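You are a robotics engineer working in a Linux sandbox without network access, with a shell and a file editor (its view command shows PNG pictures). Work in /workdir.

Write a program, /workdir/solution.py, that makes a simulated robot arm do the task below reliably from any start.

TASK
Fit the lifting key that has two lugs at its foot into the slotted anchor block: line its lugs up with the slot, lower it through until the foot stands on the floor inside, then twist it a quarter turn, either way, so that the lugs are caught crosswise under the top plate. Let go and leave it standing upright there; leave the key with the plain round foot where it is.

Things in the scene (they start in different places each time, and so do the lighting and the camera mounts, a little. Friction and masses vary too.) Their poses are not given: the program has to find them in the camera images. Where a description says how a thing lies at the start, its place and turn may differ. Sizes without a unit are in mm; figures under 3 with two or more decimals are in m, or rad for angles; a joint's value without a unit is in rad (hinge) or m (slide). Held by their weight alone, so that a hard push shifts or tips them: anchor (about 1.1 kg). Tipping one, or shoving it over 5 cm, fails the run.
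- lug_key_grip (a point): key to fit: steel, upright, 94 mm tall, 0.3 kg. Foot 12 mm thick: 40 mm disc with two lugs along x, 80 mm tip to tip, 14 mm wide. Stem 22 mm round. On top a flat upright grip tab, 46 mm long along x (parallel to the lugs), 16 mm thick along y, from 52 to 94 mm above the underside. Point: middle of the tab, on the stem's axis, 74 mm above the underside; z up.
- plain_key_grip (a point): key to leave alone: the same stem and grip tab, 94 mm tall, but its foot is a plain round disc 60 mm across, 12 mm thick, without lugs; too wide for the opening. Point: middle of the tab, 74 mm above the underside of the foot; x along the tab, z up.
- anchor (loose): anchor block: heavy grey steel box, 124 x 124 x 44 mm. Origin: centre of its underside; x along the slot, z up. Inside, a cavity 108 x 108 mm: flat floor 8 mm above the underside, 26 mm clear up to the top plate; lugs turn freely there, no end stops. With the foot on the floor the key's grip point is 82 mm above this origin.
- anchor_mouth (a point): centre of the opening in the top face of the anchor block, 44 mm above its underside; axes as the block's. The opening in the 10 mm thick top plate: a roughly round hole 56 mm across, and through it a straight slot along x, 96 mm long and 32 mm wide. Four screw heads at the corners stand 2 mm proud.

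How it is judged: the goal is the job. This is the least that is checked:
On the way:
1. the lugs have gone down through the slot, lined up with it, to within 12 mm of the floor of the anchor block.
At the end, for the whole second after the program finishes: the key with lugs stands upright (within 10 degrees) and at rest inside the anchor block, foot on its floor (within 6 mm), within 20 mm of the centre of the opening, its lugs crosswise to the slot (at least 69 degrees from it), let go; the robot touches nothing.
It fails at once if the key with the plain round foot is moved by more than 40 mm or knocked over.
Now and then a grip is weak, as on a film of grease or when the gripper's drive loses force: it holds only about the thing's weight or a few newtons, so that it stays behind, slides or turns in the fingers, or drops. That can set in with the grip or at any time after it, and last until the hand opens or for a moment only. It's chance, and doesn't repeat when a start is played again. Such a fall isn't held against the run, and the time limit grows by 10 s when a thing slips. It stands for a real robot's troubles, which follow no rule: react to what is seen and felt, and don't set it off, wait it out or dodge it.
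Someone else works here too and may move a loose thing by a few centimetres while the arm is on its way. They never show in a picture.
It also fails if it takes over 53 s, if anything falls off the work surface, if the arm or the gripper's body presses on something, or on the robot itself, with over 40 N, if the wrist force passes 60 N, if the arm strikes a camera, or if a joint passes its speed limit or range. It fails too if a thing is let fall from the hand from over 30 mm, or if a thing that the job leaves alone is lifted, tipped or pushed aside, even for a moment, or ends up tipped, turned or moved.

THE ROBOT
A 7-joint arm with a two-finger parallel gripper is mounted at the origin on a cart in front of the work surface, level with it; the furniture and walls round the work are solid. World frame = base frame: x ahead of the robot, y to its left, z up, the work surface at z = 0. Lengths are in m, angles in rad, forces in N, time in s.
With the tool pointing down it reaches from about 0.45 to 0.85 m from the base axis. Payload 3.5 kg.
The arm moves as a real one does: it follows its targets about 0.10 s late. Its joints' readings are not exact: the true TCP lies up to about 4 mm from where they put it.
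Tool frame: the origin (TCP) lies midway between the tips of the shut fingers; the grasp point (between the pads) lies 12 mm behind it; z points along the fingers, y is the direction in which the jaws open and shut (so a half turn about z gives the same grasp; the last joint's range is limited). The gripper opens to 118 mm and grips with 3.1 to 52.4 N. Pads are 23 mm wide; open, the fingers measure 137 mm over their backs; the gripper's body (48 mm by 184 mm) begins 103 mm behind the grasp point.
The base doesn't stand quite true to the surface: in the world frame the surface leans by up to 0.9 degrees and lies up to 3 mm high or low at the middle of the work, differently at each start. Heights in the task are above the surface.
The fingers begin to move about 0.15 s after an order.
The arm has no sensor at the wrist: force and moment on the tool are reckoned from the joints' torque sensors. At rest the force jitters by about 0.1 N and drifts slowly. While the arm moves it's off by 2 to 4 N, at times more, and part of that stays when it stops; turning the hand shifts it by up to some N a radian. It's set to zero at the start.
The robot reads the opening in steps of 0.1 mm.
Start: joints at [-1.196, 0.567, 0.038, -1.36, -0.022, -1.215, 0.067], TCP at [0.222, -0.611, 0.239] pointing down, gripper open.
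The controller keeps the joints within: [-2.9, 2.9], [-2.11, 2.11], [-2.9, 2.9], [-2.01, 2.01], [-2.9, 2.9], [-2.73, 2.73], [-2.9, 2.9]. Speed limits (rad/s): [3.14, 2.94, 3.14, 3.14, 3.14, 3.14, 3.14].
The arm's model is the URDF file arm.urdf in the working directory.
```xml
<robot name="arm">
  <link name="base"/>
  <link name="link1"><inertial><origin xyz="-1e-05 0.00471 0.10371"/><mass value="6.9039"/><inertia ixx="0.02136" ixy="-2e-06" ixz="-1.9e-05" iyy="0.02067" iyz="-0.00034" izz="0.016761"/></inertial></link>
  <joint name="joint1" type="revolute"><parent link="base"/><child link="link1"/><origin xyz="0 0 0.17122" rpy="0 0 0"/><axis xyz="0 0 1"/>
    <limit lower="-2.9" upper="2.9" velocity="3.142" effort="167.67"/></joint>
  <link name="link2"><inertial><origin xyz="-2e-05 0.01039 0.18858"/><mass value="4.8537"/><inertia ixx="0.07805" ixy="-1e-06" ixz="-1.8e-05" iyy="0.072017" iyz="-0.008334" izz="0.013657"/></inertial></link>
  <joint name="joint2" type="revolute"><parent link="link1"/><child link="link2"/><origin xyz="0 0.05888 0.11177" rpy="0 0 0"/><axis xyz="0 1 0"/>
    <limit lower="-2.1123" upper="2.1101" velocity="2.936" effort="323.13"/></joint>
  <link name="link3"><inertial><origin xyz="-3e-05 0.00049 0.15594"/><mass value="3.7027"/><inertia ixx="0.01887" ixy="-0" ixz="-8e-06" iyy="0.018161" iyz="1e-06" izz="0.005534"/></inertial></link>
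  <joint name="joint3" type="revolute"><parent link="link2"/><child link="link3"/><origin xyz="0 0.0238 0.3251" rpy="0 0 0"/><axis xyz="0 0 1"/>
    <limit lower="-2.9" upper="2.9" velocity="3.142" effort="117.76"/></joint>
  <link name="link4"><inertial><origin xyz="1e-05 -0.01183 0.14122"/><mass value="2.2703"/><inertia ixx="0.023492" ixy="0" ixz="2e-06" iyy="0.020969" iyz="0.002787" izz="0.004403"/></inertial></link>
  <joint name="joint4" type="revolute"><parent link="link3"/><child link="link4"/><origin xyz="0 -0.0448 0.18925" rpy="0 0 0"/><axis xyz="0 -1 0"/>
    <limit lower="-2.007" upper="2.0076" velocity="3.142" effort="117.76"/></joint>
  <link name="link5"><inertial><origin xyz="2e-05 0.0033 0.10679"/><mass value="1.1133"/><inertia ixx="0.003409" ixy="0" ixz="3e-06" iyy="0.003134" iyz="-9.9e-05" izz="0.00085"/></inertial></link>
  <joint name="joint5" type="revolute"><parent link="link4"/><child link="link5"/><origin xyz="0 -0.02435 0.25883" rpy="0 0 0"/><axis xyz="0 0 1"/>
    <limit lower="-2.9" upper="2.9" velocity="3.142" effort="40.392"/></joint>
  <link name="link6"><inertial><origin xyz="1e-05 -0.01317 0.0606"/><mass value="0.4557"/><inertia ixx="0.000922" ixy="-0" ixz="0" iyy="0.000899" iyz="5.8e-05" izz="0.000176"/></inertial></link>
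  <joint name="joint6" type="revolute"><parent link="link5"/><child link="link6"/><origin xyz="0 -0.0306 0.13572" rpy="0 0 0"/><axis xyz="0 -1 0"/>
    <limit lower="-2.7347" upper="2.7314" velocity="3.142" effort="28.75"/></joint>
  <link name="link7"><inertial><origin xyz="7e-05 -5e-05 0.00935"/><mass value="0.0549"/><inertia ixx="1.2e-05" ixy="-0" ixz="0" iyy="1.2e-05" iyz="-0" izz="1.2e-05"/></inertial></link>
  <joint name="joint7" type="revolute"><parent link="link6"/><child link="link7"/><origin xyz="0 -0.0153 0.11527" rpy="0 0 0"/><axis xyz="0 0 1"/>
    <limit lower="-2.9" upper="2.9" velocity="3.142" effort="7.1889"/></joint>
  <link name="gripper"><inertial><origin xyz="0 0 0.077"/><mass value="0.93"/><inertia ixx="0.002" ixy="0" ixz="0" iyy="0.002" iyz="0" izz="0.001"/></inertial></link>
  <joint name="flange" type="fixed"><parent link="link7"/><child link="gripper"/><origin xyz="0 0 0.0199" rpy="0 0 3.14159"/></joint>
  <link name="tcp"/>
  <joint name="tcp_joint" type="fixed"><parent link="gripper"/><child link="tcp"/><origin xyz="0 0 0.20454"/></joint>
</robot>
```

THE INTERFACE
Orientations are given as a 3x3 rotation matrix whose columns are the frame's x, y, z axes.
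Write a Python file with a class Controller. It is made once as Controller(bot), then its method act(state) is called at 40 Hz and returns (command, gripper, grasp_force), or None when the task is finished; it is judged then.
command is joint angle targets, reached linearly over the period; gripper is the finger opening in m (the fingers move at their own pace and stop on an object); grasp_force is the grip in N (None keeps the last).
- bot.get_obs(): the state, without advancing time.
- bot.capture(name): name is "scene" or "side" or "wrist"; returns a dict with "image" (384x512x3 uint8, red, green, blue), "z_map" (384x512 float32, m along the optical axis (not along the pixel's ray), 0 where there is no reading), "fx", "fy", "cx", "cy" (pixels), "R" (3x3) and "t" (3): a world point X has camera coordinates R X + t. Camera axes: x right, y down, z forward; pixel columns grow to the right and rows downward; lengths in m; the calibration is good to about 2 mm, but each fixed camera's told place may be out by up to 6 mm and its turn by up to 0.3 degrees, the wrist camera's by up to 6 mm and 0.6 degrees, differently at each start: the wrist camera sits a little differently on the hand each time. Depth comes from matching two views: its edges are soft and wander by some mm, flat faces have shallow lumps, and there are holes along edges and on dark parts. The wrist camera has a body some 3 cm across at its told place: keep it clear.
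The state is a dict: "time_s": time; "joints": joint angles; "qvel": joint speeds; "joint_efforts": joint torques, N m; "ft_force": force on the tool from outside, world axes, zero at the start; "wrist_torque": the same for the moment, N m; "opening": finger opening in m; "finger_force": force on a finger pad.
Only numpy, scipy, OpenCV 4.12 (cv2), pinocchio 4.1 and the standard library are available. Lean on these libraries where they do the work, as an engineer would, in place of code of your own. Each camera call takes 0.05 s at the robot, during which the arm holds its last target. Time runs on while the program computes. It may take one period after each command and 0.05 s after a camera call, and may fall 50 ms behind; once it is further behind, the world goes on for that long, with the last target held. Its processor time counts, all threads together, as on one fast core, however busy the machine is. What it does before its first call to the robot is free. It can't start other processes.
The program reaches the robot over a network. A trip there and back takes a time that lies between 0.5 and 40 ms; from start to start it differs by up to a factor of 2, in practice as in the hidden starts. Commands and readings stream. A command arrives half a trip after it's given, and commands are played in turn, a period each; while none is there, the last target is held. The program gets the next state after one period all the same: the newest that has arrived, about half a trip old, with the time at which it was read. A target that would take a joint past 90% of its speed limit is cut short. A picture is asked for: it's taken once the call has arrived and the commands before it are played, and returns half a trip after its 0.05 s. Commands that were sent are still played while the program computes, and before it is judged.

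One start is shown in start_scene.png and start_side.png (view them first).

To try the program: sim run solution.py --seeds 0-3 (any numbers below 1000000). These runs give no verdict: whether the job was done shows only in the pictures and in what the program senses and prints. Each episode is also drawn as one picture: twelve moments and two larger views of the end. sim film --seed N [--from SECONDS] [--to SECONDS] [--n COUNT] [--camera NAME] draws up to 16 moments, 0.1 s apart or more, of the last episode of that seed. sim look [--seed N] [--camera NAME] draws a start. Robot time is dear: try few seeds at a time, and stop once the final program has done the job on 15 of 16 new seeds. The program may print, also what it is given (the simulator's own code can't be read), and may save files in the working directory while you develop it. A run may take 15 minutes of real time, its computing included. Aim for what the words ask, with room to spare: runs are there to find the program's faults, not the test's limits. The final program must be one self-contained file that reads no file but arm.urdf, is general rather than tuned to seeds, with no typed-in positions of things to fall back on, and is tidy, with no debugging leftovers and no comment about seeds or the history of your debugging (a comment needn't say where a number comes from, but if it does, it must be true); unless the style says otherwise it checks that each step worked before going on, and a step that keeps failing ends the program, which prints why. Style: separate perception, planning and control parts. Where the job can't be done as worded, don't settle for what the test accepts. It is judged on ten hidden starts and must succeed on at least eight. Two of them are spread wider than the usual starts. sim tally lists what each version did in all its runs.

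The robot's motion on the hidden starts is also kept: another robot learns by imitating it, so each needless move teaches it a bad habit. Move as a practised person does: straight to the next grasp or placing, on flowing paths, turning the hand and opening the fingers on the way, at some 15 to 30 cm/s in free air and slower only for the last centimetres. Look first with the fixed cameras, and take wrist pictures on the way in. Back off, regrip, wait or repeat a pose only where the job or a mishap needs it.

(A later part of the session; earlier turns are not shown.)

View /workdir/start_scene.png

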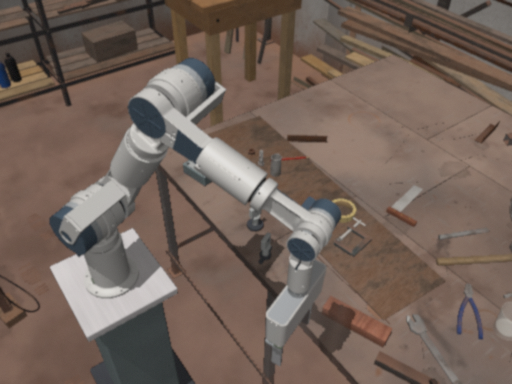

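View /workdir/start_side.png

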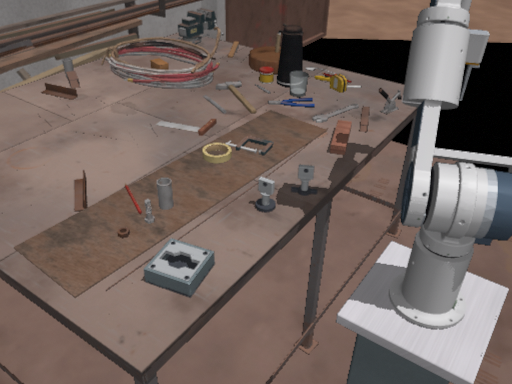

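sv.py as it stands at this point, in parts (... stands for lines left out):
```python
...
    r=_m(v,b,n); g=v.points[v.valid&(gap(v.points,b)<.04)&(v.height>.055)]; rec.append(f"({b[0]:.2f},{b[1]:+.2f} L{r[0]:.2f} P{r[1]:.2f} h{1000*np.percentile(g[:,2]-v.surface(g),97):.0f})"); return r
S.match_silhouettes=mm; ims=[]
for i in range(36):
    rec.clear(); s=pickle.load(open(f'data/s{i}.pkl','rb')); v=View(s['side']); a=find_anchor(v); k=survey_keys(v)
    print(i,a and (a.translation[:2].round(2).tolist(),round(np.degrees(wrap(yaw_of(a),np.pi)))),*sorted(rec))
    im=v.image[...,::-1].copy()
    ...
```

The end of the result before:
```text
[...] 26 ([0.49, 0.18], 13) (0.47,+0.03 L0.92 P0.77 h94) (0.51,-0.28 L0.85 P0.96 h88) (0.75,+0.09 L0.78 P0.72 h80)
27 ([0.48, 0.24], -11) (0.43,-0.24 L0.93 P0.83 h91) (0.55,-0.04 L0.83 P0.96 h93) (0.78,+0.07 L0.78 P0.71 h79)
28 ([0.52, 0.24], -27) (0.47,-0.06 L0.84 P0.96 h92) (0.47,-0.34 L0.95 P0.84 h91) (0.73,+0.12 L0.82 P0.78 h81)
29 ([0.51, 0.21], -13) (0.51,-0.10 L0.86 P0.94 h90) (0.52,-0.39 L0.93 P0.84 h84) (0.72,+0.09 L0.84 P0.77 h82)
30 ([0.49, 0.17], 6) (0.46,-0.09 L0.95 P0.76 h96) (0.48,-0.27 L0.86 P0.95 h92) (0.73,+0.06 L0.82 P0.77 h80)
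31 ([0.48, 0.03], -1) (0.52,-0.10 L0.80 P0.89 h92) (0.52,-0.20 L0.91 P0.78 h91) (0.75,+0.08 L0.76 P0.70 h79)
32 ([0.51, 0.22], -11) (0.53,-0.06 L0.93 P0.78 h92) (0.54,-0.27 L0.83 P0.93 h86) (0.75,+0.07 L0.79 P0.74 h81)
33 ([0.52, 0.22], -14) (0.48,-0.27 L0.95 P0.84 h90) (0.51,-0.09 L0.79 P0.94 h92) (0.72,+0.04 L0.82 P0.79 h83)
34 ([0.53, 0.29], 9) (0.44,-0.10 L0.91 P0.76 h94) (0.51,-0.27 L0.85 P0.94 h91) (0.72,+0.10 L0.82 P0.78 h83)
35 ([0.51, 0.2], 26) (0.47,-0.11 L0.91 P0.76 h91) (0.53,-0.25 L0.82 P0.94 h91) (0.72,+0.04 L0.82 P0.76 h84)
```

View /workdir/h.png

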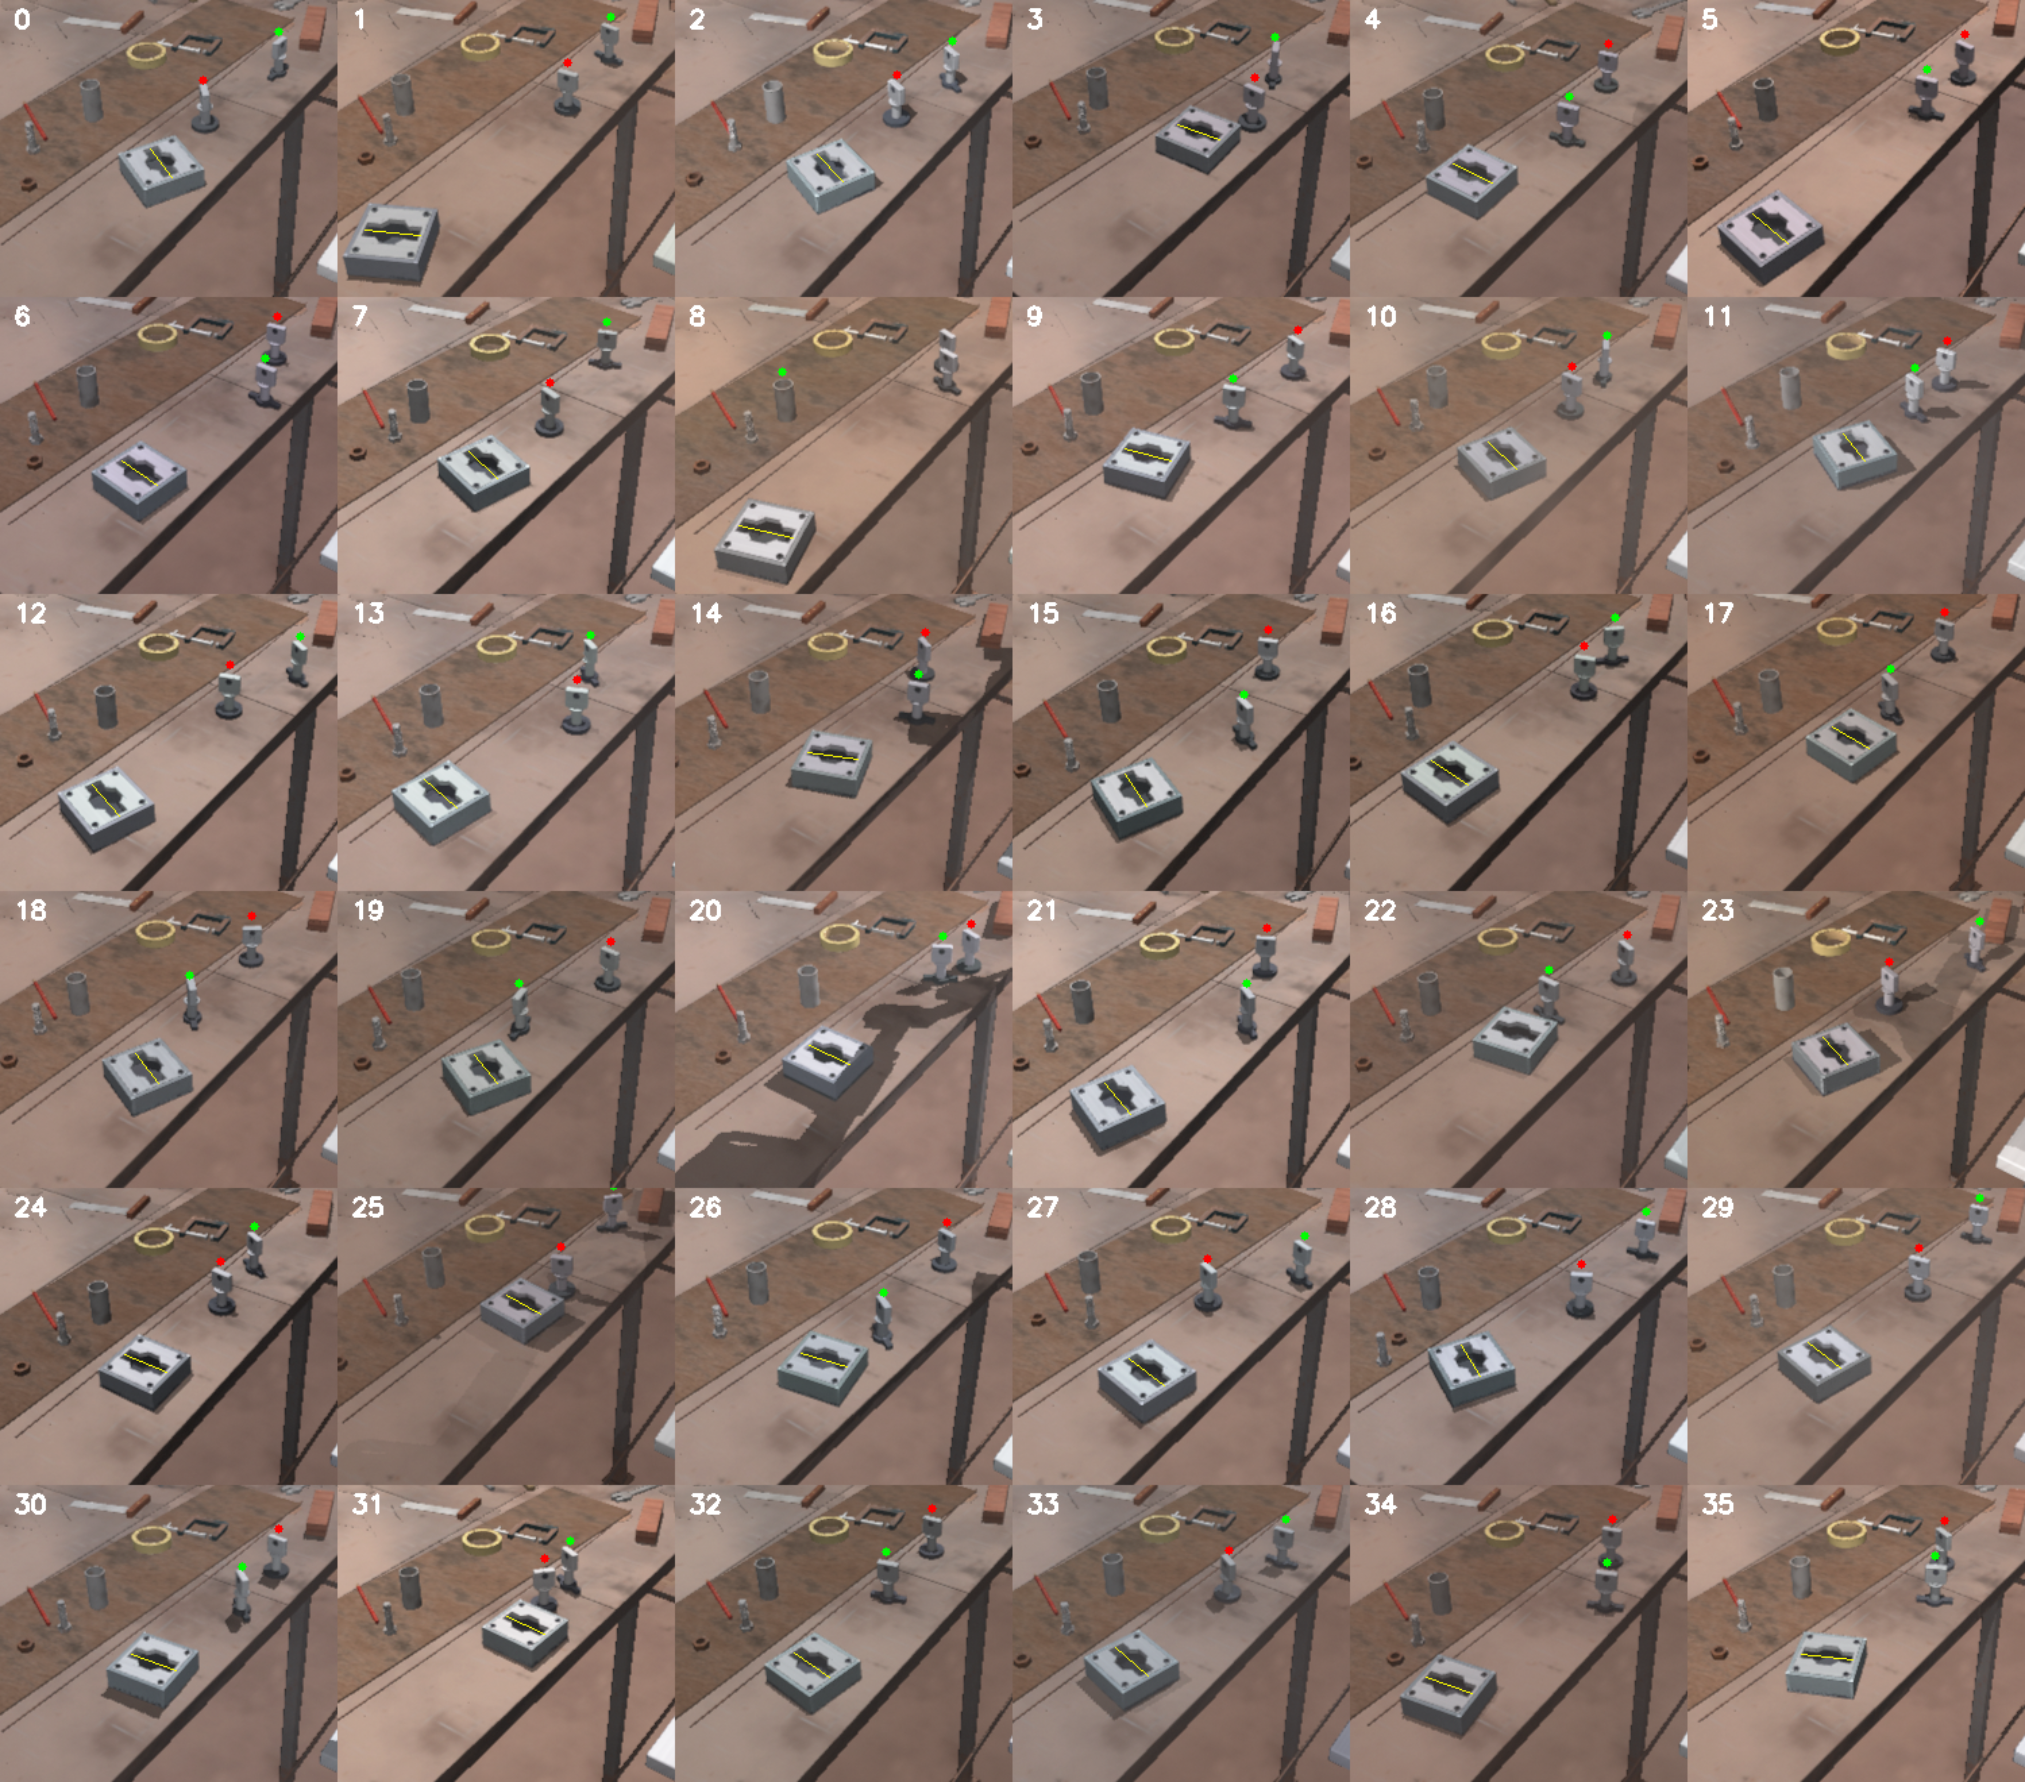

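```bash
cd /workdir; cat > t2.py <<'E'
import pickle,numpy as np,solution as S
from solution import *
ls=S.least_squares
def l(*a,**k):
    r=ls(*a,**k); print(' ',r.x.round(3),r.nfev,round(np.mean(abs(r.fun)<1),3),end=''); return r
S.least_squares=l
for i in range(36):
    s=pickle.load(open(f'data/s{i}.pkl','rb')); v=View(s['side']); print(i,end=''); a=find_anchor(v); print(a is not None)
E
python3 t2.py
```

```text
0  [ 0.004 -0.002 -0.121] 10 0.868True
1  [-0.    -0.002  0.093] 7 0.909True
2  [-0.     0.    -0.024] 4 0.885True
3  [ 0.001 -0.004  0.093] 7 0.89True
4  [ 0.001 -0.001  0.02 ] 4 0.885True
5  [-0.    -0.002 -0.032] 5 0.907True
6  [-0.001  0.001  0.048] 5 0.902True
7  [ 0.001  0.001 -0.106] 8 0.876True
8  [-0.002  0.001  0.115] 7 0.879True
9  [0.004 0.    0.119] 8 0.883True
10  [ 0.001 -0.004  0.018] 6 0.872True
11  [ 0.003 -0.001  0.05 ] 6 0.87True
12  [ 0.001 -0.002  0.034] 5 0.906True
13  [ 0.003 -0.001 -0.036] 6 0.895True
14  [0.001 0.    0.05 ] 6 0.869True
15  [ 0.001 -0.002  0.054] 6 0.892True
16  [ 0.002 -0.001  0.034] 5 0.889True
17  [-0.001 -0.001  0.043] 5 0.885True
18  [-0.    -0.    -0.071] 7 0.888True
19  [ 0.002 -0.002 -0.069] 6 0.864True
20  [ 0.003 -0.003  0.025] 6 0.881True
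21  [ 0.003 -0.003 -0.056] 6 0.901True
22  [ 0.001 -0.003  0.028] 7 0.833False
23  [ 0.003 -0.    -0.054] 6 0.886True
24  [ 0.002 -0.003  0.027] 6 0.876True
25  [ 0.001 -0.003  0.009] 5 0.871True
26  [ 0.003 -0.002  0.047] 5 0.899True
27  [-0.001 -0.001 -0.012] 4 0.877True
28  [ 0.001 -0.001  0.06 ] 6 0.903True
29  [ 0.003 -0.003 -0.053] 6 0.888True
30  [ 0.    -0.001 -0.069] 6 0.884True
31  [-0.001 -0.001 -0.026] 5 0.859True
32  [ 0.001 -0.    -0.017] 4 0.888True
33  [ 0.    -0.002 -0.062] 6 0.907True
34  [-0.001 -0.001 -0.023] 5 0.903True
35  [ 0.003 -0.001  0.098] 7 0.879True
```

```bash
cd /workdir; python3 - <<'E'
from ed import edit
edit([
# ---------- perception
("    return refine_anchor(view, np.array(max(matches)[1:]))","    return refine_anchor(view, np.array(max(matches)[1:]), agreement=0.75 if near is None else 0.85)"),
("def refine_anchor(view, guess):","def refine_anchor(view, guess, agreement):"),
("< 1) < 0.85:","< 1) < agreement:"),
(("def survey_keys","def refine_key"),'''def dense_spots(points, radius=0.035):
    """Groups of points round the places where they crowd most, seen from above."""
    groups = []
    while len(points) >= 25:
        crowd = cKDTree(points[:, :2]).query_ball_point(points[:, :2], radius / 2, return_length=True)
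        if crowd.max() < 15:
            break
        members = gap(points, points[np.argmax(crowd)]) < radius
        members = gap(points, np.median(points[members], axis=0)) < radius
        groups.append(points[members])
        points = points[~members]
    return groups


def survey_keys(view):
    """What may be a standing key in a fixed camera's view, as (likeness to either key,
    how much better the lugged one fits than the plain one, rough pose)."""
    found = []
    raised_off = view.valid & view.in_reach & (view.height > 0.03) & (view.height < 0.12)
    things = np.vstack([np.empty((0, 3))] + clusters(view.points[raised_off]))
    for group in dense_spots(thin(view.points[raised_off & (view.height > 0.055)], 3000)):
        top = np.percentile(group[:, 2] - view.surface(group), 97)
        if not -0.018 < top - KEY_HEIGHT < 0.012:
            continue
        place = np.median(group[:, :2], axis=0)
        base = np.r_[place, view.surface(place)]
        lugged, plain, yaw = match_silhouettes(view, base, things[gap(things, base) > 0.05])
        too_short = max(KEY_HEIGHT - 0.008 - top, 0.0)
        found.append((max(lugged, plain) - 10 * too_short, lugged - plain, upright(base, yaw)))
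    return found


def rank_keys(found):
    """Distinct poses from one or more surveys, the likeliest to be the lugged key first."""
    distinct = []
    for item in sorted(found, key=lambda item: -item[0]):
        if item[0] > 0.5 and all(gap(item[2].translation, other[2].translation) > 0.05 for other in distinct):
            distinct.append(item)
    return [pose for _, _, pose in sorted(distinct[:2], key=lambda item: -item[1]) + distinct[2:]]


'''),
("(self.height > 0.05) & (self.height < 0.15)], 1500)","(self.height > 0.056) & (self.height < 0.15)], 1500)"),
('''shows_lugs(points, best)):
            return best
''','''shows_lugs(points, best)):
            return max(half_turns(best), key=lambda pose: np.trace(near.rotation.T @ pose.rotation))
'''),
('''def half_turns(pose):
    return [pose, pose * upright(np.zeros(3), np.pi)]


''',''),
('''def yaw_of(''','''def half_turns(pose):
    return [pose, pose * upright(np.zeros(3), np.pi)]


def yaw_of('''),
("def is_seated(",'''def surroundings(view, key):
    """Round a fallen key: points on other things, and bare places to stand it on, nearest first."""
    middle = key.act(KEY_MIDDLE)
    foreign = view.valid & (key_distance(in_frame(key, view.points)) > 0.01)
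    things = thin(view.points[foreign & (view.height > 0.009) & (view.height < 0.2)], 2000)
    places = middle[:2] + 0.01 * np.mgrid[-25:26, -25:26].reshape(2, -1).T
    places = np.c_[places, view.surface(places)]
    index, seen = view.pixel_index(places)
    bare = seen & (~foreign[index] | (np.abs(view.height[index]) < 0.007))
    bare = cv2.medianBlur(bare.reshape(51, 51).astype(np.uint8), 3)
    room = cv2.distanceTransform(np.pad(bare, 1), cv2.DIST_L2, 5)[1:-1, 1:-1].ravel() * 0.01
    places = places[(room >= min(0.07, room.max())) & (room > 0.04)]
    return things, places[np.argsort(gap(places, middle))]


def is_seated('''),
# ---------- planning
(("    def follow(","def levelled("),'''    def follow(self, start, goal, joints, samples=6):
        """Joint angles along a straight move."""
        track = [joints]
        for pose in np.linspace(start, goal, samples + 1)[1:]:
            track.append(self.solve(pose, track[-1]))
        return np.array(track)

    def reach(self, poses, joints):
        """Joint angles after moving straight through the poses; None if that would come close to
        a joint's limit or to a straight wrist."""
        for start, goal in zip(poses, poses[1:]):
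            track = self.follow(start, goal, joints, samples=10)
            joints = track[-1]
            missed = np.linalg.norm(self.tool(joints).translation - goal[:3]) > 0.001
            if missed or (np.abs(track) > self.limit).any() or not (np.abs(track[:, 5] + 1.2) < 0.95).all():
                return None
        return joints

    def least_turn(self, frames, start, joints):
        """Of tool frames that serve equally, the pose reached with least turning within joint 7's range."""
        poses = [with_swivel(hand_pose(frame, start)) for frame in frames]
        poses.sort(key=lambda pose: abs(pose[YAW] - start[YAW]))
        for pose in poses[:-1]:
            if abs(self.follow(start, pose, joints)[-1, 6]) < WRIST_RANGE:
                return pose
        return poses[-1]


# The two tool frames, in the key's frame, that pinch the faces of the tab from straight above.
TAB_GRIPS = half_turns(pin.SE3(FLIP, (GRIP_HEIGHT - PAD_SETBACK) * UP))


'''),
("    return pin.SE3(FLIP, in_hand.translation) if in_hand.rotation[2, 2] < -np.cos(0.035) else in_hand",
 "    if in_hand.rotation[2, 2] > -np.cos(0.035):\n        return in_hand\n    return pin.SE3(np.round(in_hand.rotation), in_hand.translation)"),
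(("    wanted, least = 0.10","class Stroke"),'''    change = goal - start
    if len(obstacles) == 0:
        return bowed_path(change)
    aside = np.cross(change[:3], UP) / (gap(change, (0, 0)) + 1e-9)
    s = np.linspace(0, 1, 25)[:, None]
    early, late = np.mgrid[-0.12:0.241:0.03, -0.12:0.241:0.03].reshape(2, -1, 1, 1) * np.copysign(1, aside[0])
    routes = start[:2] + s * change[:2] + 3 * s * (1 - s) * ((1 - s) * early + s * late) * aside[:2]
    clearance = cKDTree(obstacles[:, :2]).query(routes, distance_upper_bound=0.15)[0].clip(max=0.15)
    # Close to its ends a route cannot have much more room than the ends themselves.
    possible = np.minimum(clearance[:, :1] + 0.15 * gap(routes, start), clearance[:, -1:] + 0.15 * gap(routes, goal))
    shortfall = (np.minimum(possible, ROUTE_CLEARANCE) - clearance).max(axis=1)
    cost = np.linalg.norm(np.diff(routes, axis=1), axis=2).sum(axis=1) + 5 * shortfall.clip(min=0)
    too_close = (shortfall > 0.02) | (clearance.min(axis=1) < 0.055)
    cost[too_close | (routes[..., 0].min(axis=1) < min(start[0], goal[0]) - 0.001)] = np.inf
    best = np.argmin(cost)
    if cost[best] > gap(change, (0, 0)) + LONGEST_DETOUR:
        return None
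    return bowed_path(change, early[best, 0] * aside, late[best, 0] * aside)


def hand_hits(pose, opening, points):
    """Whether the fingers, the gripper's body or its camera would touch the points."""
    x, y, z = in_frame(hand_frame(pose), points).T
    fingers = (z < 0.003) & (np.abs(x) < 0.015) & (np.abs(y) < opening / 2 + 0.012)
    body = (z < -0.10) & (np.abs(x) < 0.045) & (np.abs(y) < 0.105)
    camera = (z < -0.15) & (np.abs(x - 0.07) < 0.04) & (np.abs(y) < 0.06)
    return np.sum(fingers | body | camera) > 3


def fallen_grips(key, lean):
    """Grips on a fallen key's tab, across its more level side, with the hand leaning this far
    from the vertical towards the key's top: (tool frame in the key's frame, width gripped)."""
    side = int(abs(key.rotation[2, 1]) < abs(key.rotation[2, 0]) + 0.1)
    jaw, face = np.eye(3)[side], np.eye(3)[1 - side] * np.copysign(1, key.rotation[2, 1 - side])
    off_axis = np.arctan2(key.rotation[2] @ face, key.rotation[2, 2]) - lean
    along = -np.cos(off_axis) * UP - np.sin(off_axis) * face
    grip = pin.SE3(np.column_stack([np.cross(jaw, along), jaw, along]), TAB_GRIPS[0].translation)
    ground = min(from_frame(key, part)[:, 2].min() for part in part_corners(LUG_KEY))
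    sunk = ground + 0.006 + FINGER_HALF_WIDTH * np.sin(lean) - (key * grip).translation[2]
    grip.translation = grip.translation + max(sunk, 0.0) * key.rotation[2]
    return [(frame, (TAB_LENGTH, TAB_THICKNESS)[side]) for frame in half_turns(grip)]


def resting_on(place, rotation):
    """The pose of a key with this rotation that rests on a place."""
    lowest = min((part @ rotation[2]).min() for part in part_corners(LUG_KEY))
    return pin.SE3(rotation, np.r_[place[:2] - (rotation @ KEY_MIDDLE)[:2], place[2] - lowest])


def plan_stand_up(arm, start, joints, key, things, places):
    """How to grip a fallen key and where to put it: (grip, width gripped, the key's new pose).
    The hand leans one way to grip it and the other way to stand it. Where the arm cannot do
    that, the key is only laid down again with its top pointing away from the base."""
    outward = np.arctan2(key.translation[1], key.translation[0])
    heading = np.arctan2(key.rotation[1, 2], key.rotation[0, 2])
    standing = [pin.rpy.rpyToMatrix(0.0, 0.0, yaw) for yaw in np.arange(0, 2 * np.pi, np.pi / 6)]
    lying = [pin.rpy.rpyToMatrix(0.0, 0.0, outward + turn - heading) @ key.rotation for turn in (-1.0, 1.0)]
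    leans = [lean for lean in (0.8, 0.65, 0.5, 0.25, 0.0) if 0 <= tilt_of(key) - lean < 1.25]
    spots = [places[np.argmin(gap(places, places[0] + offset))]
             for offset in ([0, 0, 0], [0.04, 0, 0], [0, 0.08, 0], [0, -0.08, 0])] if len(places) else []
    for lean, rotations in [(lean, standing) for lean in leans] + [(0.0, lying)]:
        grips = fallen_grips(key, lean)
        for grip, width in sorted(grips, key=lambda item: abs(hand_pose(key * item[0], start)[YAW] - start[YAW])):
            grasp = with_swivel(hand_pose(key * grip, start))
            hover, lifted = backed_off(grasp, FALLEN_HOVER), raised(grasp, FALLEN_LIFT)
            if any(hand_hits(pose, width + FALLEN_JAW_CLEARANCE, things) for pose in (hover, grasp)):
                continue
            lifted_joints = arm.reach([start, hover, grasp, lifted], joints)
            if lifted_joints is None:
                continue
            for place in spots:
                goals = [resting_on(place, rotation) for rotation in rotations]
                options = [(with_swivel(hand_pose(goal * grip, lifted)), goal) for goal in goals]
                for down, goal in sorted(options, key=lambda option: abs(option[0][YAW] - lifted[YAW])):
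                    poses = [lifted, raised(down, CARRY_CLEARANCE), down, backed_off(down, FALLEN_HOVER)]
                    swept = [(poses[0] + poses[1]) / 2] + poses[1:]
                    if (not any(hand_hits(pose, width + FALLEN_JAW_CLEARANCE, things) for pose in swept)
                            and arm.reach(poses, lifted_joints) is not None):
                        return grip, width, goal
    return None


'''),
("WRIST_RANGE = 2.6 ",'''HOVER = 0.065                # the final approach to a grasp starts this far back
JAW_CLEARANCE = 0.044        # opening beyond the width to be gripped
CARRY_CLEARANCE = 0.028      # of the foot above what it passes over
ROUTE_CLEARANCE = 0.10       # of the stem from what it passes beside
LONGEST_DETOUR = 0.2
FALLEN_HOVER = 0.12
FALLEN_JAW_CLEARANCE = 0.026
FALLEN_LIFT = 0.10
WRIST_RANGE = 2.6 '''),
])
s=open('solution.py').read()
s=s[:s.index("GRIP_FORCE = 16.0")]+'''GRIP_FORCE = 16.0            # firm, yet the key slides in the pads before the wrist is overloaded
LEVER_GRIP_FORCE = 35.0      # for a key held out sideways
CONTACT_FORCE = 5.0
COLLISION_FORCE = 35.0
EASE_OFF = 0.002             # after a touch, so that the stiff arm does not go on pressing
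FALLEN_TILT = 0.25
ARM_LAG = 0.15
MAX_ATTEMPTS = 8


class Mishap(Exception):
    """A step did not work; the job is taken up again from a fresh look."""


class Controller:
    def __init__(self, bot):
        self.bot = bot
        self.arm = Arm()
        self.job = self.run()
        self.state = self.joints = self.motion = self.wrist = self.opening = None
        self.grip_force = GRIP_FORCE
        self.key = self.anchor = None        # latest known poses
        self.in_hand = None                  # the key's pose in the tool frame while it is held
        self.other_keys = []                 # tried if the first proves to have no lugs
        self.heights_checked = False         # by the wrist camera
        self.obstacles = np.empty((0, 3))
        self.view = None                     # the latest wrist picture
        self.carry_height = 0.0              # of the key's foot above the anchor's underside
        self.forces = deque(maxlen=12)
        self.free_force = 0.0                # the upward force read while nothing was touched

    def act(self, state):
        self.state = state
        self.forces.append(np.array(state["ft_force"]))
        try:
            next(self.job)
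        except StopIteration:
            return None
        self.joints = np.clip(self.arm.solve(self.motion.advance(), self.joints), -self.arm.limit, self.arm.limit)
        return self.joints, self.opening, self.grip_force

    def report(self, text):
        print(f"{self.state['time_s']:.1f} s: {text}")

    # ---- the job: generators that yield once per control period ----

    def run(self):
        if not self.survey():
            self.report("stopped: the fixed cameras do not show the anchor and a standing key")
            return
        for attempt in range(MAX_ATTEMPTS):
            try:
                if attempt > 0:
                    yield from self.find_key_again()
                if tilt_of(self.key) > FALLEN_TILT:
                    reason = "the key has fallen over"
                    self.report(reason)
                    yield from self.stand_up()
                    continue
                if not is_locked(self.key, self.anchor):
                    yield from self.fit_key()
                self.report("done: the key stands locked in the anchor")
                return
            except Mishap as mishap:
                reason = str(mishap)
                self.report(reason)
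            yield from self.let_go_safely()
        yield from self.finish_move()
        self.report(f"stopped after {MAX_ATTEMPTS} attempts: {reason}")

    def survey(self):
        """Before moving: calibrate the wrist camera and find everything with the fixed cameras."""
        self.joints, self.opening = np.array(self.state["joints"], float), self.state["opening"]
        tool = self.arm.tool(self.joints)
        self.motion = Motion(hand_pose(tool, np.r_[np.zeros(6), self.joints[2]]))
        self.wrist = WristCamera(self.bot.capture("wrist"), tool)
        found = []
        for name in ("side", "scene"):
            view = View(self.bot.capture(name))
            if self.anchor is None:
                self.anchor = find_anchor(view)
            found += survey_keys(view)
            if name == "side":
                self.obstacles = view.tall_points()
            if self.anchor is not None and sum(likeness > 0.85 for likeness, _, _ in found) >= 2:
                break
        keys = rank_keys(found)
        if self.anchor is None or not keys:
            return False
        self.key, *self.other_keys = keys
        return True

    def fit_key(self):
        yield from self.pick(TAB_GRIPS, TAB_THICKNESS, JAW_CLEARANCE, HOVER, GRIP_FORCE)
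        if not is_seated(self.key, self.anchor):
            yield from self.carry()
            yield from self.insert()
        yield from self.twist()
        yield from self.release(JAW_CLEARANCE, HOVER)
        yield from self.until(lambda: self.motion.time_left() < 0.05)
        if not (self.look_at_key(0.1) and is_locked(self.key, self.anchor)):
            raise Mishap("the key is not seen locked in the anchor")

    def pick(self, grips, width, jaw_clearance, hover, force):
        """Go to the key, correcting the aim from wrist pictures on the way, and grip its tab."""
        self.opening, self.grip_force = width + jaw_clearance, force

        def aim():
            frames = [levelled(self.key) * grip for grip in grips]
            return backed_off(self.arm.least_turn(frames, self.motion.goal, self.goal_joints()), hover)

        self.travel(aim())
        yield from self.close_in(self.key.act(KEY_HEIGHT * UP), lambda: self.look_at_key(0.09), aim,
                                 "the key with lugs is not where it was")
        grasp = backed_off(self.motion.goal, -hover)
        if self.arm.reach([self.motion.pose, grasp], self.joints) is None:
            raise Mishap("the key is out of reach")
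        self.motion.go(grasp, speed=0.13)
        self.tare()
        if (yield from self.until_contact(lambda: self.motion.time_left() < 0.2, 2 * CONTACT_FORCE)):
            raise Mishap("the fingers met something on their way to the tab")
        self.opening = 0.0
        yield from self.until(lambda: self.motion.time_left() == 0 and self.state["opening"] < width + 0.002,
                              timeout=1.2)
        yield from self.pause(0.05)
        if abs(self.state["opening"] - width) > 0.004:
            raise Mishap("the fingers did not close on the tab")
        self.in_hand = hand_frame(grasp).actInv(levelled(self.key))

    def carry(self):
        """Lift the key and bring it over the slot: round what stands in the way, or else over it."""
        obstacles = self.obstacles[gap(self.obstacles, self.key.translation) > 0.04]
        start = self.motion.goal
        self.carry_height = ANCHOR_HEIGHT + CARRY_CLEARANCE
        goal = self.over_slot()
        lifted = raised(start, max(goal[2] - start[2], CARRY_CLEARANCE))
        self.motion.go(lifted, speed=0.2)
        path = route_round(lifted, goal, obstacles)
        if path is None:
            straight = start[:3] + bowed_path(goal - start)[:, :3]
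            passed = cKDTree(straight[:, :2]).query(obstacles[:, :2])[0] < ROUTE_CLEARANCE
            top = obstacles[passed, 2].max(initial=self.anchor.translation[2] + KEY_HEIGHT)
            self.carry_height = top - self.anchor.translation[2] + CARRY_CLEARANCE
            self.motion.hold(self.motion.pose)
            goal = self.over_slot()
            lifted = raised(start, max(goal[2] - start[2], CARRY_CLEARANCE))
            self.motion.go(lifted)
            path = bowed_path(goal - lifted)
        yield from self.until(lambda: lifted[2] - self.motion.pose[2] < 0.02)
        self.motion.add(path)

    def insert(self):
        """Line the lugs up with the slot and lower the key until its foot stands on the floor."""
        for _ in range(3):
            yield from self.close_in(self.anchor.translation, self.look_at_slot, self.over_slot,
                                     "the slot and the held key cannot be made out")
            yield from self.lower(self.carry_height - ANCHOR_FLOOR)
            if self.look_at_slot() and is_seated(self.key, self.anchor):
                return
            self.report("the foot is not on the anchor's floor; lining up again")
            self.carry_height = ANCHOR_HEIGHT + CARRY_CLEARANCE
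            self.motion.go(raised(self.motion.goal, self.over_slot()[2] - self.motion.goal[2]), speed=0.1)
            yield from self.finish_move()
        raise Mishap("the key does not go through the slot")

    def lower(self, distance):
        """Lower the held key by about this distance, the last of it slowly, until it stands."""
        self.motion.go(raised(self.motion.goal, 0.004 - distance), speed=max(0.09, 1.3 * distance))
        self.tare()
        if not (yield from self.until_contact(lambda: self.motion.time_left() < 0.2)):
            self.motion.go(raised(self.motion.goal, -0.009), speed=0.011, ramp=0.15)
            yield from self.until_contact(lambda: self.motion.time_left() == 0)

    def twist(self):
        """Turn the seated key crosswise to the slot, the way that suits joint 7, yielding upwards
        if the foot rubs hard on the floor."""
        start = self.motion.goal
        key = hand_frame(start) * self.in_hand
        turn = wrap(yaw_of(self.anchor) + np.pi / 2 - yaw_of(key), np.pi)
        turns = (turn, turn - np.copysign(np.pi, turn))
        turn = min(turns, key=lambda angle: abs(angle) + 0.3 * abs(self.joints[6] - angle)
                   + 10 * (abs(self.joints[6] - angle) > WRIST_RANGE))
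        axis = upright(key.translation, 0.0)
        turned = axis * upright(np.zeros(3), turn) * axis.inverse() * hand_frame(start)
        self.motion.go(hand_pose(turned, start + turn * np.eye(7)[YAW]), ramp=0.3)
        while self.motion.time_left() > 0.1:
            yield from self.pause(DT)
            if self.pushed_up(2 * CONTACT_FORCE) and self.motion.goal[2] < start[2] + 0.002:
                self.motion.go(raised(self.motion.goal, 0.0002))

    def release(self, jaw_clearance, distance):
        """Open the fingers and draw them back off the tab."""
        self.key = hand_frame(self.motion.goal) * self.in_hand
        self.in_hand = None
        width = self.state["opening"]
        self.opening = width + jaw_clearance
        yield from self.until(lambda: self.state["opening"] > width + 0.004, timeout=1.0)
        self.motion.go(backed_off(self.motion.goal, distance), speed=0.2)

    # ---- recovery ----

    def let_go_safely(self):
        """After a mishap: stop, stand the key down if it is still held, and draw the hand clear."""
        self.motion.brake()
        self.forces.clear()
        try:
            if self.in_hand is not None:
                yield from self.finish_move()
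                foot = hand_frame(self.motion.goal).act(self.in_hand.translation)
                self.motion.go(raised(self.motion.goal, self.anchor.translation[2] - foot[2] - 0.008), speed=0.03)
                yield from self.until_contact(lambda: self.motion.time_left() == 0)
                yield from self.release(JAW_CLEARANCE, HOVER)
                return
        except Mishap as mishap:
            self.report(mishap)
            self.motion.brake()
            self.in_hand = None
        if self.opening == 0.0:
            self.opening = max(self.state["opening"], TAB_THICKNESS) + JAW_CLEARANCE
            for _ in range(round(0.3 / DT)):
                yield
        over_anchor = gap(self.motion.goal, self.anchor.translation) < 0.15
        clear = self.anchor.translation[2] + KEY_HEIGHT + 0.035 + over_anchor * ANCHOR_HEIGHT
        self.motion.go(raised(self.motion.goal, max(clear - self.motion.goal[2], 0.0)), speed=0.2)

    def find_key_again(self):
        """Look for the key from where the hand is, then from above and round each place where it may be."""
        yield from self.finish_move()
        yield from self.pause(ARM_LAG)
        if self.look_at_key(0.2, fallen=True):
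            return
        last_seen = self.key
        beside = [upright(last_seen.translation + (0, side, 0), 0.0) for side in (0.15, -0.15)]
        for place in [last_seen] + self.other_keys[:1] + beside:
            start = self.motion.goal
            lookout = np.r_[place.translation[:2], self.anchor.translation[2] + 0.22, start[YAW], 0, 0, start[SWIVEL]]
            self.travel(with_swivel(lookout))
            yield from self.finish_move()
            self.key = place
            if self.look_at_key(0.3, fallen=True):
                return
        self.key = last_seen
        raise Mishap("the key with lugs cannot be found")

    def stand_up(self):
        """Take a fallen key with the hand leaning, and stand it on a bare place."""
        things, places = surroundings(self.view, self.key)
        things = np.vstack([things, self.obstacles[gap(self.obstacles, self.key.act(KEY_MIDDLE)) > 0.07]])
        plan = plan_stand_up(self.arm, self.motion.goal, self.joints, self.key, things, places)
        if plan is None:
            raise Mishap("the hand cannot get at the fallen key")
        grip, width, goal = plan

        def over_place():
            return raised(with_swivel(hand_pose(goal * self.in_hand.inverse(), self.motion.goal)), CARRY_CLEARANCE)

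        yield from self.pick([grip], width, FALLEN_JAW_CLEARANCE, FALLEN_HOVER, LEVER_GRIP_FORCE)
        self.motion.go(raised(self.motion.goal, FALLEN_LIFT), speed=0.2)
        yield from self.until(lambda: self.motion.distance_left() < 0.03)
        self.motion.go(over_place(), speed=0.15, at_least=1.8)
        yield from self.until(lambda: self.motion.distance_left() < 0.005)
        tool, _ = self.look()
        key = find_key(self.view, self.anchor, tool * self.in_hand, 0.08)
        if key is not None:
            self.in_hand = tool.actInv(key)
            self.motion.go(over_place(), speed=0.15)
        yield from self.lower(CARRY_CLEARANCE)
        yield from self.release(FALLEN_JAW_CLEARANCE, FALLEN_HOVER)

    # ---- looking ----

    def look(self):
        """Take a wrist picture, and bring the anchor's pose up to date if it shows.
        Returns the tool frame at that moment and whether the anchor was seen."""
        self.view, tool = self.wrist.view(self.bot.capture("wrist"), self.state["opening"])
        close = gap(tool.translation, self.anchor.translation) < 0.25
        anchor = find_anchor(self.view, self.anchor) if close else None
        if anchor is not None:
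            self.anchor, self.heights_checked = anchor, True
        return tool, anchor is not None

    def look_at_key(self, radius, fallen=False):
        self.look()
        key = find_key(self.view, self.anchor, self.key, radius, fallen)
        if key is None:
            return False
        if not self.heights_checked:
            # The fixed camera that placed both things is out by much the same height for each.
            error = key.translation[2] - self.key.translation[2]
            self.anchor = upright(self.anchor.translation + error * UP, yaw_of(self.anchor))
            self.heights_checked = True
        # What this picture sees through, or shows to be the key, is no longer an obstacle.
        index, seen = self.view.pixel_index(self.obstacles)
        gone = seen & (self.view.height[index] < 0.02) & (gap(self.obstacles, self.key.translation) < 0.05)
        obstacles = np.vstack([self.obstacles[~gone], thin(self.view.tall_points(), 300)])
        self.obstacles = obstacles[gap(obstacles, key.act(KEY_MIDDLE)) > 0.048]
        self.key = key
        return True

    def look_at_slot(self):
        """Measure the anchor and the held key in one picture, so that camera errors cancel."""
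        tool, anchor_seen = self.look()
        key = find_held_key(self.view, self.anchor, tool * self.in_hand)
        if key is not None:
            self.key, self.in_hand = key, tool.actInv(key)
        return anchor_seen and key is not None

    # ---- moving ----

    def goal_joints(self):
        return self.arm.follow(self.motion.pose, self.motion.goal, self.joints)[-1]

    def over_slot(self):
        """The hand pose that holds the key upright over the slot, lugs in line with it."""
        above = self.anchor * upright(self.carry_height * UP, 0.0)
        frames = [key * squared(self.in_hand).inverse() for key in half_turns(above)]
        return self.arm.least_turn(frames, self.motion.goal, self.goal_joints())

    def travel(self, goal):
        """Start the empty hand towards a pose on a shallow arch, which comes in from above."""
        change = goal - self.motion.goal
        arch = min(0.06, 0.2 * gap(change, (0, 0))) * UP
        self.motion.add(bowed_path(change, early=arch * (change[2] > -0.05), late=arch))

    def close_in(self, target, look, aim, complaint):
        """Finish the move under way, looking once on the way, as soon as the fingers do not hide
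        the target, and again as the move ends. Returns, still moving, once the aim is good."""
        def in_view():
            tool = self.arm.tool(self.state["joints"])
            return self.motion.distance_left() < 0.13 and self.wrist.sees_past_fingers(tool, target)

        yield from self.until(lambda: in_view() or self.motion.distance_left() < 0.06)
        if self.motion.distance_left() >= 0.06 and look():
            self.motion.go(aim(), speed=0.15, at_least=self.motion.time_left() - 0.1)
        misses = 0
        for _ in range(6):
            yield from self.until(lambda: self.motion.distance_left() < 0.012)
            if look():
                change = aim() - self.motion.goal
                self.motion.go(self.motion.goal + change, speed=0.15, at_least=0.3)
                if np.linalg.norm(change[:3]) < 0.014 and np.abs(change[3:6]).max() < 0.15:
                    return
            elif (misses := misses + 1) == 3:
                break
            yield from self.pause(0.2)
        raise Mishap(complaint)

    def until(self, finished, timeout=np.inf):
        """Let the motion run until a condition holds, watching for a lost key and for collisions."""
        deadline = self.state["time_s"] + timeout
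        while not finished() and self.state["time_s"] < deadline:
            yield
            if self.in_hand is not None and self.state["opening"] < 0.7 * TAB_THICKNESS:
                self.key = self.arm.tool(self.state["joints"]) * self.in_hand
                self.in_hand = None
                raise Mishap("the key slipped out of the fingers")
            if all(np.linalg.norm(self.forces[-k] - self.forces[0]) > COLLISION_FORCE
                   for k in (1, min(2, len(self.forces)))):
                self.motion.hold(hand_pose(self.arm.tool(self.state["joints"]), self.motion.pose))
                raise Mishap("the hand ran into something")

    def finish_move(self):
        yield from self.until(lambda: self.motion.time_left() == 0)

    def pause(self, seconds):
        yield from self.until(lambda: False, timeout=seconds - DT / 2)

    def tare(self):
        self.free_force = np.median(self.forces, axis=0)[2]

    def pushed_up(self, threshold):
        return self.state["ft_force"][2] - self.free_force > threshold

    def until_contact(self, finished, threshold=CONTACT_FORCE):
        """As until, but stops the hand where it is if it is pushed up. Returns whether it was."""
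        yield from self.until(lambda: self.pushed_up(threshold) or finished())
        if not self.pushed_up(threshold):
            return False
        height = self.arm.tool(self.state["joints"]).translation[2]
        self.motion.hold(raised(self.motion.pose, height + EASE_OFF - self.motion.pose[2]))
        return True
'''
open('solution.py','w').write(s)
E
sed -i 's/k=survey_keys(v)$/k=rank_keys(survey_keys(v))/' sv.py; time python3 sv.py | cut -c1-200
```

```text
0 ([0.49, 0.13], -27) (0.49,-0.33 L0.95 P0.83 h89) (0.51,-0.05 L0.77 P0.94 h93) (0.73,+0.06 L0.81 P0.75 h81)
1 ([0.52, 0.39], 25) (0.48,-0.12 L0.84 P0.95 h94) (0.50,-0.35 L0.94 P0.85 h86) (0.77,+0.08 L0.77 P0.70 h79)
2 ([0.52, 0.17], -21) (0.50,-0.26 L0.96 P0.85 h92) (0.52,-0.07 L0.77 P0.94 h93) (0.74,+0.07 L0.82 P0.79 h80)
3 ([0.5, 0.07], 5) (0.45,-0.06 L0.81 P0.93 h91) (0.51,-0.23 L0.93 P0.80 h89) (0.75,+0.09 L0.74 P0.69 h80)
4 ([0.54, 0.2], 1) (0.48,-0.04 L0.93 P0.78 h92) (0.54,-0.28 L0.87 P0.95 h88) (0.74,+0.10 L0.81 P0.75 h84) (0.77,+0.07 L0.71 P0.70 h81)
5 ([0.5, 0.37], -12) (0.47,-0.09 L0.92 P0.78 h90) (0.47,-0.25 L0.84 P0.94 h90) (0.75,+0.10 L0.82 P0.76 h81)
6 ([0.49, 0.22], -7) (0.45,-0.15 L0.90 P0.78 h93) (0.52,-0.31 L0.84 P0.93 h90) (0.75,+0.08 L0.79 P0.74 h80)
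7 ([0.5, 0.17], -16) (0.49,-0.04 L0.80 P0.94 h92) (0.54,-0.33 L0.93 P0.83 h89) (0.73,+0.10 L0.82 P0.75 h81)
8 ([0.49, 0.37], 17) (0.46,-0.22 L0.87 P0.76 h93) (0.51,-0.29 L0.88 P0.93 h95) (0.69,+0.07 L0.82 P0.77 h80)
9 ([0.54, 0.18], 17) (0.50,-0.03 L0.93 P0.79 h91) (0.50,-0.29 L0.87 P0.96 h90) (0.76,+0.11 L0.79 P0.72 h82)
10 ([0.51, 0.16], -19) (0.51,-0.09 L0.86 P0.93 h92) (0.52,-0.25 L0.94 P0.82 h94) (0.76,+0.06 L0.77 P0.70 h80)
11 ([0.51, 0.12], -27) (0.51,-0.09 L0.97 P0.81 h93) (0.52,-0.23 L0.87 P0.96 h91) (0.74,+0.06 L0.80 P0.75 h81)
12 ([0.52, 0.29], -18) (0.46,-0.30 L0.95 P0.83 h94) (0.52,-0.10 L0.84 P0.95 h89) (0.69,+0.09 L0.82 P0.76 h81)
13 ([0.53, 0.27], -12) (0.47,-0.07 L0.81 P0.94 h92) (0.54,-0.24 L0.91 P0.80 h92) (0.72,+0.09 L0.81 P0.77 h84) (0.75,+0.07 L0.74 P0.71 h82)
14 ([0.51, 0.14], 23) (0.47,-0.10 L0.92 P0.78 h90) (0.55,-0.26 L0.81 P0.91 h88) (0.76,+0.08 L0.80 P0.73 h81)
15 ([0.52, 0.24], -27) (0.45,-0.03 L0.95 P0.79 h94) (0.54,-0.27 L0.85 P0.94 h93) (0.73,+0.07 L0.83 P0.79 h80)
16 ([0.53, 0.25], -8) (0.49,-0.14 L0.85 P0.95 h89) (0.50,-0.29 L0.94 P0.83 h89) (0.75,+0.09 L0.81 P0.71 h81)
17 ([0.5, 0.11], -8) (0.50,-0.03 L0.94 P0.76 h95) (0.53,-0.29 L0.86 P0.95 h91) (0.71,+0.10 L0.82 P0.78 h82)
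18 ([0.48, 0.22], -24) (0.52,+0.02 L0.93 P0.76 h95) (0.54,-0.26 L0.85 P0.94 h88) (0.74,+0.12 L0.83 P0.76 h80)
19 ([0.49, 0.2], -24) (0.47,-0.23 L0.84 P0.95 h90) (0.54,+0.03 L0.93 P0.76 h93) (0.77,+0.10 L0.79 P0.72 h80)
20 ([0.52, 0.17], 1) (0.48,-0.30 L0.85 P0.95 h91) (0.51,-0.21 L0.94 P0.82 h89) (0.69,+0.03 L0.82 P0.78 h84)
21 ([0.5, 0.29], -23) (0.44,-0.04 L0.90 P0.76 h93) (0.52,-0.27 L0.85 P0.95 h88) (0.74,+0.11 L0.78 P0.72 h82)
22 ([0.51, 0.08], 12) (0.46,-0.26 L0.84 P0.95 h91) (0.52,-0.04 L0.94 P0.87 h90) (0.73,+0.09 L0.82 P0.76 h80)
23 ([0.5, 0.14], -23) (0.46,-0.36 L0.95 P0.84 h93) (0.53,-0.08 L0.81 P0.96 h94) (0.71,+0.05 L0.83 P0.79 h80)
24 ([0.51, 0.18], 2) (0.52,-0.09 L0.80 P0.93 h92) (0.53,-0.25 L0.94 P0.81 h89) (0.70,+0.09 L0.82 P0.77 h84) (0.73,+0.06 L0.72 P0.67 h83)
25 ([0.51, 0.02], -10) (0.50,-0.10 L0.85 P0.96 h91) (0.54,-0.40 L0.93 P0.85 h87) (0.75,+0.03 L0.77 P0.70 h82)
26 ([0.49, 0.18], 13) (0.47,+0.03 L0.92 P0.77 h94) (0.51,-0.28 L0.85 P0.94 h88) (0.75,+0.09 L0.78 P0.71 h80)
27 ([0.48, 0.24], -11) (0.43,-0.24 L0.94 P0.83 h91) (0.55,-0.04 L0.82 P0.95 h93) (0.78,+0.07 L0.78 P0.71 h79)
28 ([0.52, 0.24], -27) (0.47,-0.06 L0.84 P0.96 h92) (0.47,-0.34 L0.95 P0.85 h91) (0.73,+0.12 L0.83 P0.78 h81)
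29 ([0.51, 0.21], -13) (0.51,-0.10 L0.87 P0.95 h90) (0.52,-0.39 L0.92 P0.83 h84) (0.71,+0.10 L0.85 P0.76 h82)
30 ([0.49, 0.17], 6) (0.46,-0.09 L0.95 P0.75 h96) (0.48,-0.27 L0.86 P0.95 h92) (0.73,+0.06 L0.82 P0.76 h80)
31 ([0.48, 0.03], -1) (0.52,-0.10 L0.80 P0.89 h92) (0.52,-0.20 L0.91 P0.78 h91) (0.75,+0.08 L0.77 P0.69 h79)
32 ([0.51, 0.22], -11) (0.53,-0.06 L0.93 P0.78 h92) (0.54,-0.27 L0.84 P0.93 h86) (0.75,+0.07 L0.78 P0.72 h81)
33 ([0.52, 0.22], -14) (0.48,-0.27 L0.95 P0.84 h90) (0.51,-0.09 L0.80 P0.93 h92) (0.72,+0.04 L0.82 P0.78 h83)
34 ([0.53, 0.29], 9) (0.44,-0.10 L0.91 P0.76 h94) (0.51,-0.27 L0.85 P0.94 h91) (0.72,+0.10 L0.82 P0.78 h83)
35 ([0.51, 0.2], 26) (0.47,-0.11 L0.91 P0.74 h91) (0.53,-0.25 L0.80 P0.91 h91) (0.72,+0.04 L0.82 P0.76 h84)

real	0m6.661s
user	0m18.025s
sys	0m0.234s
```

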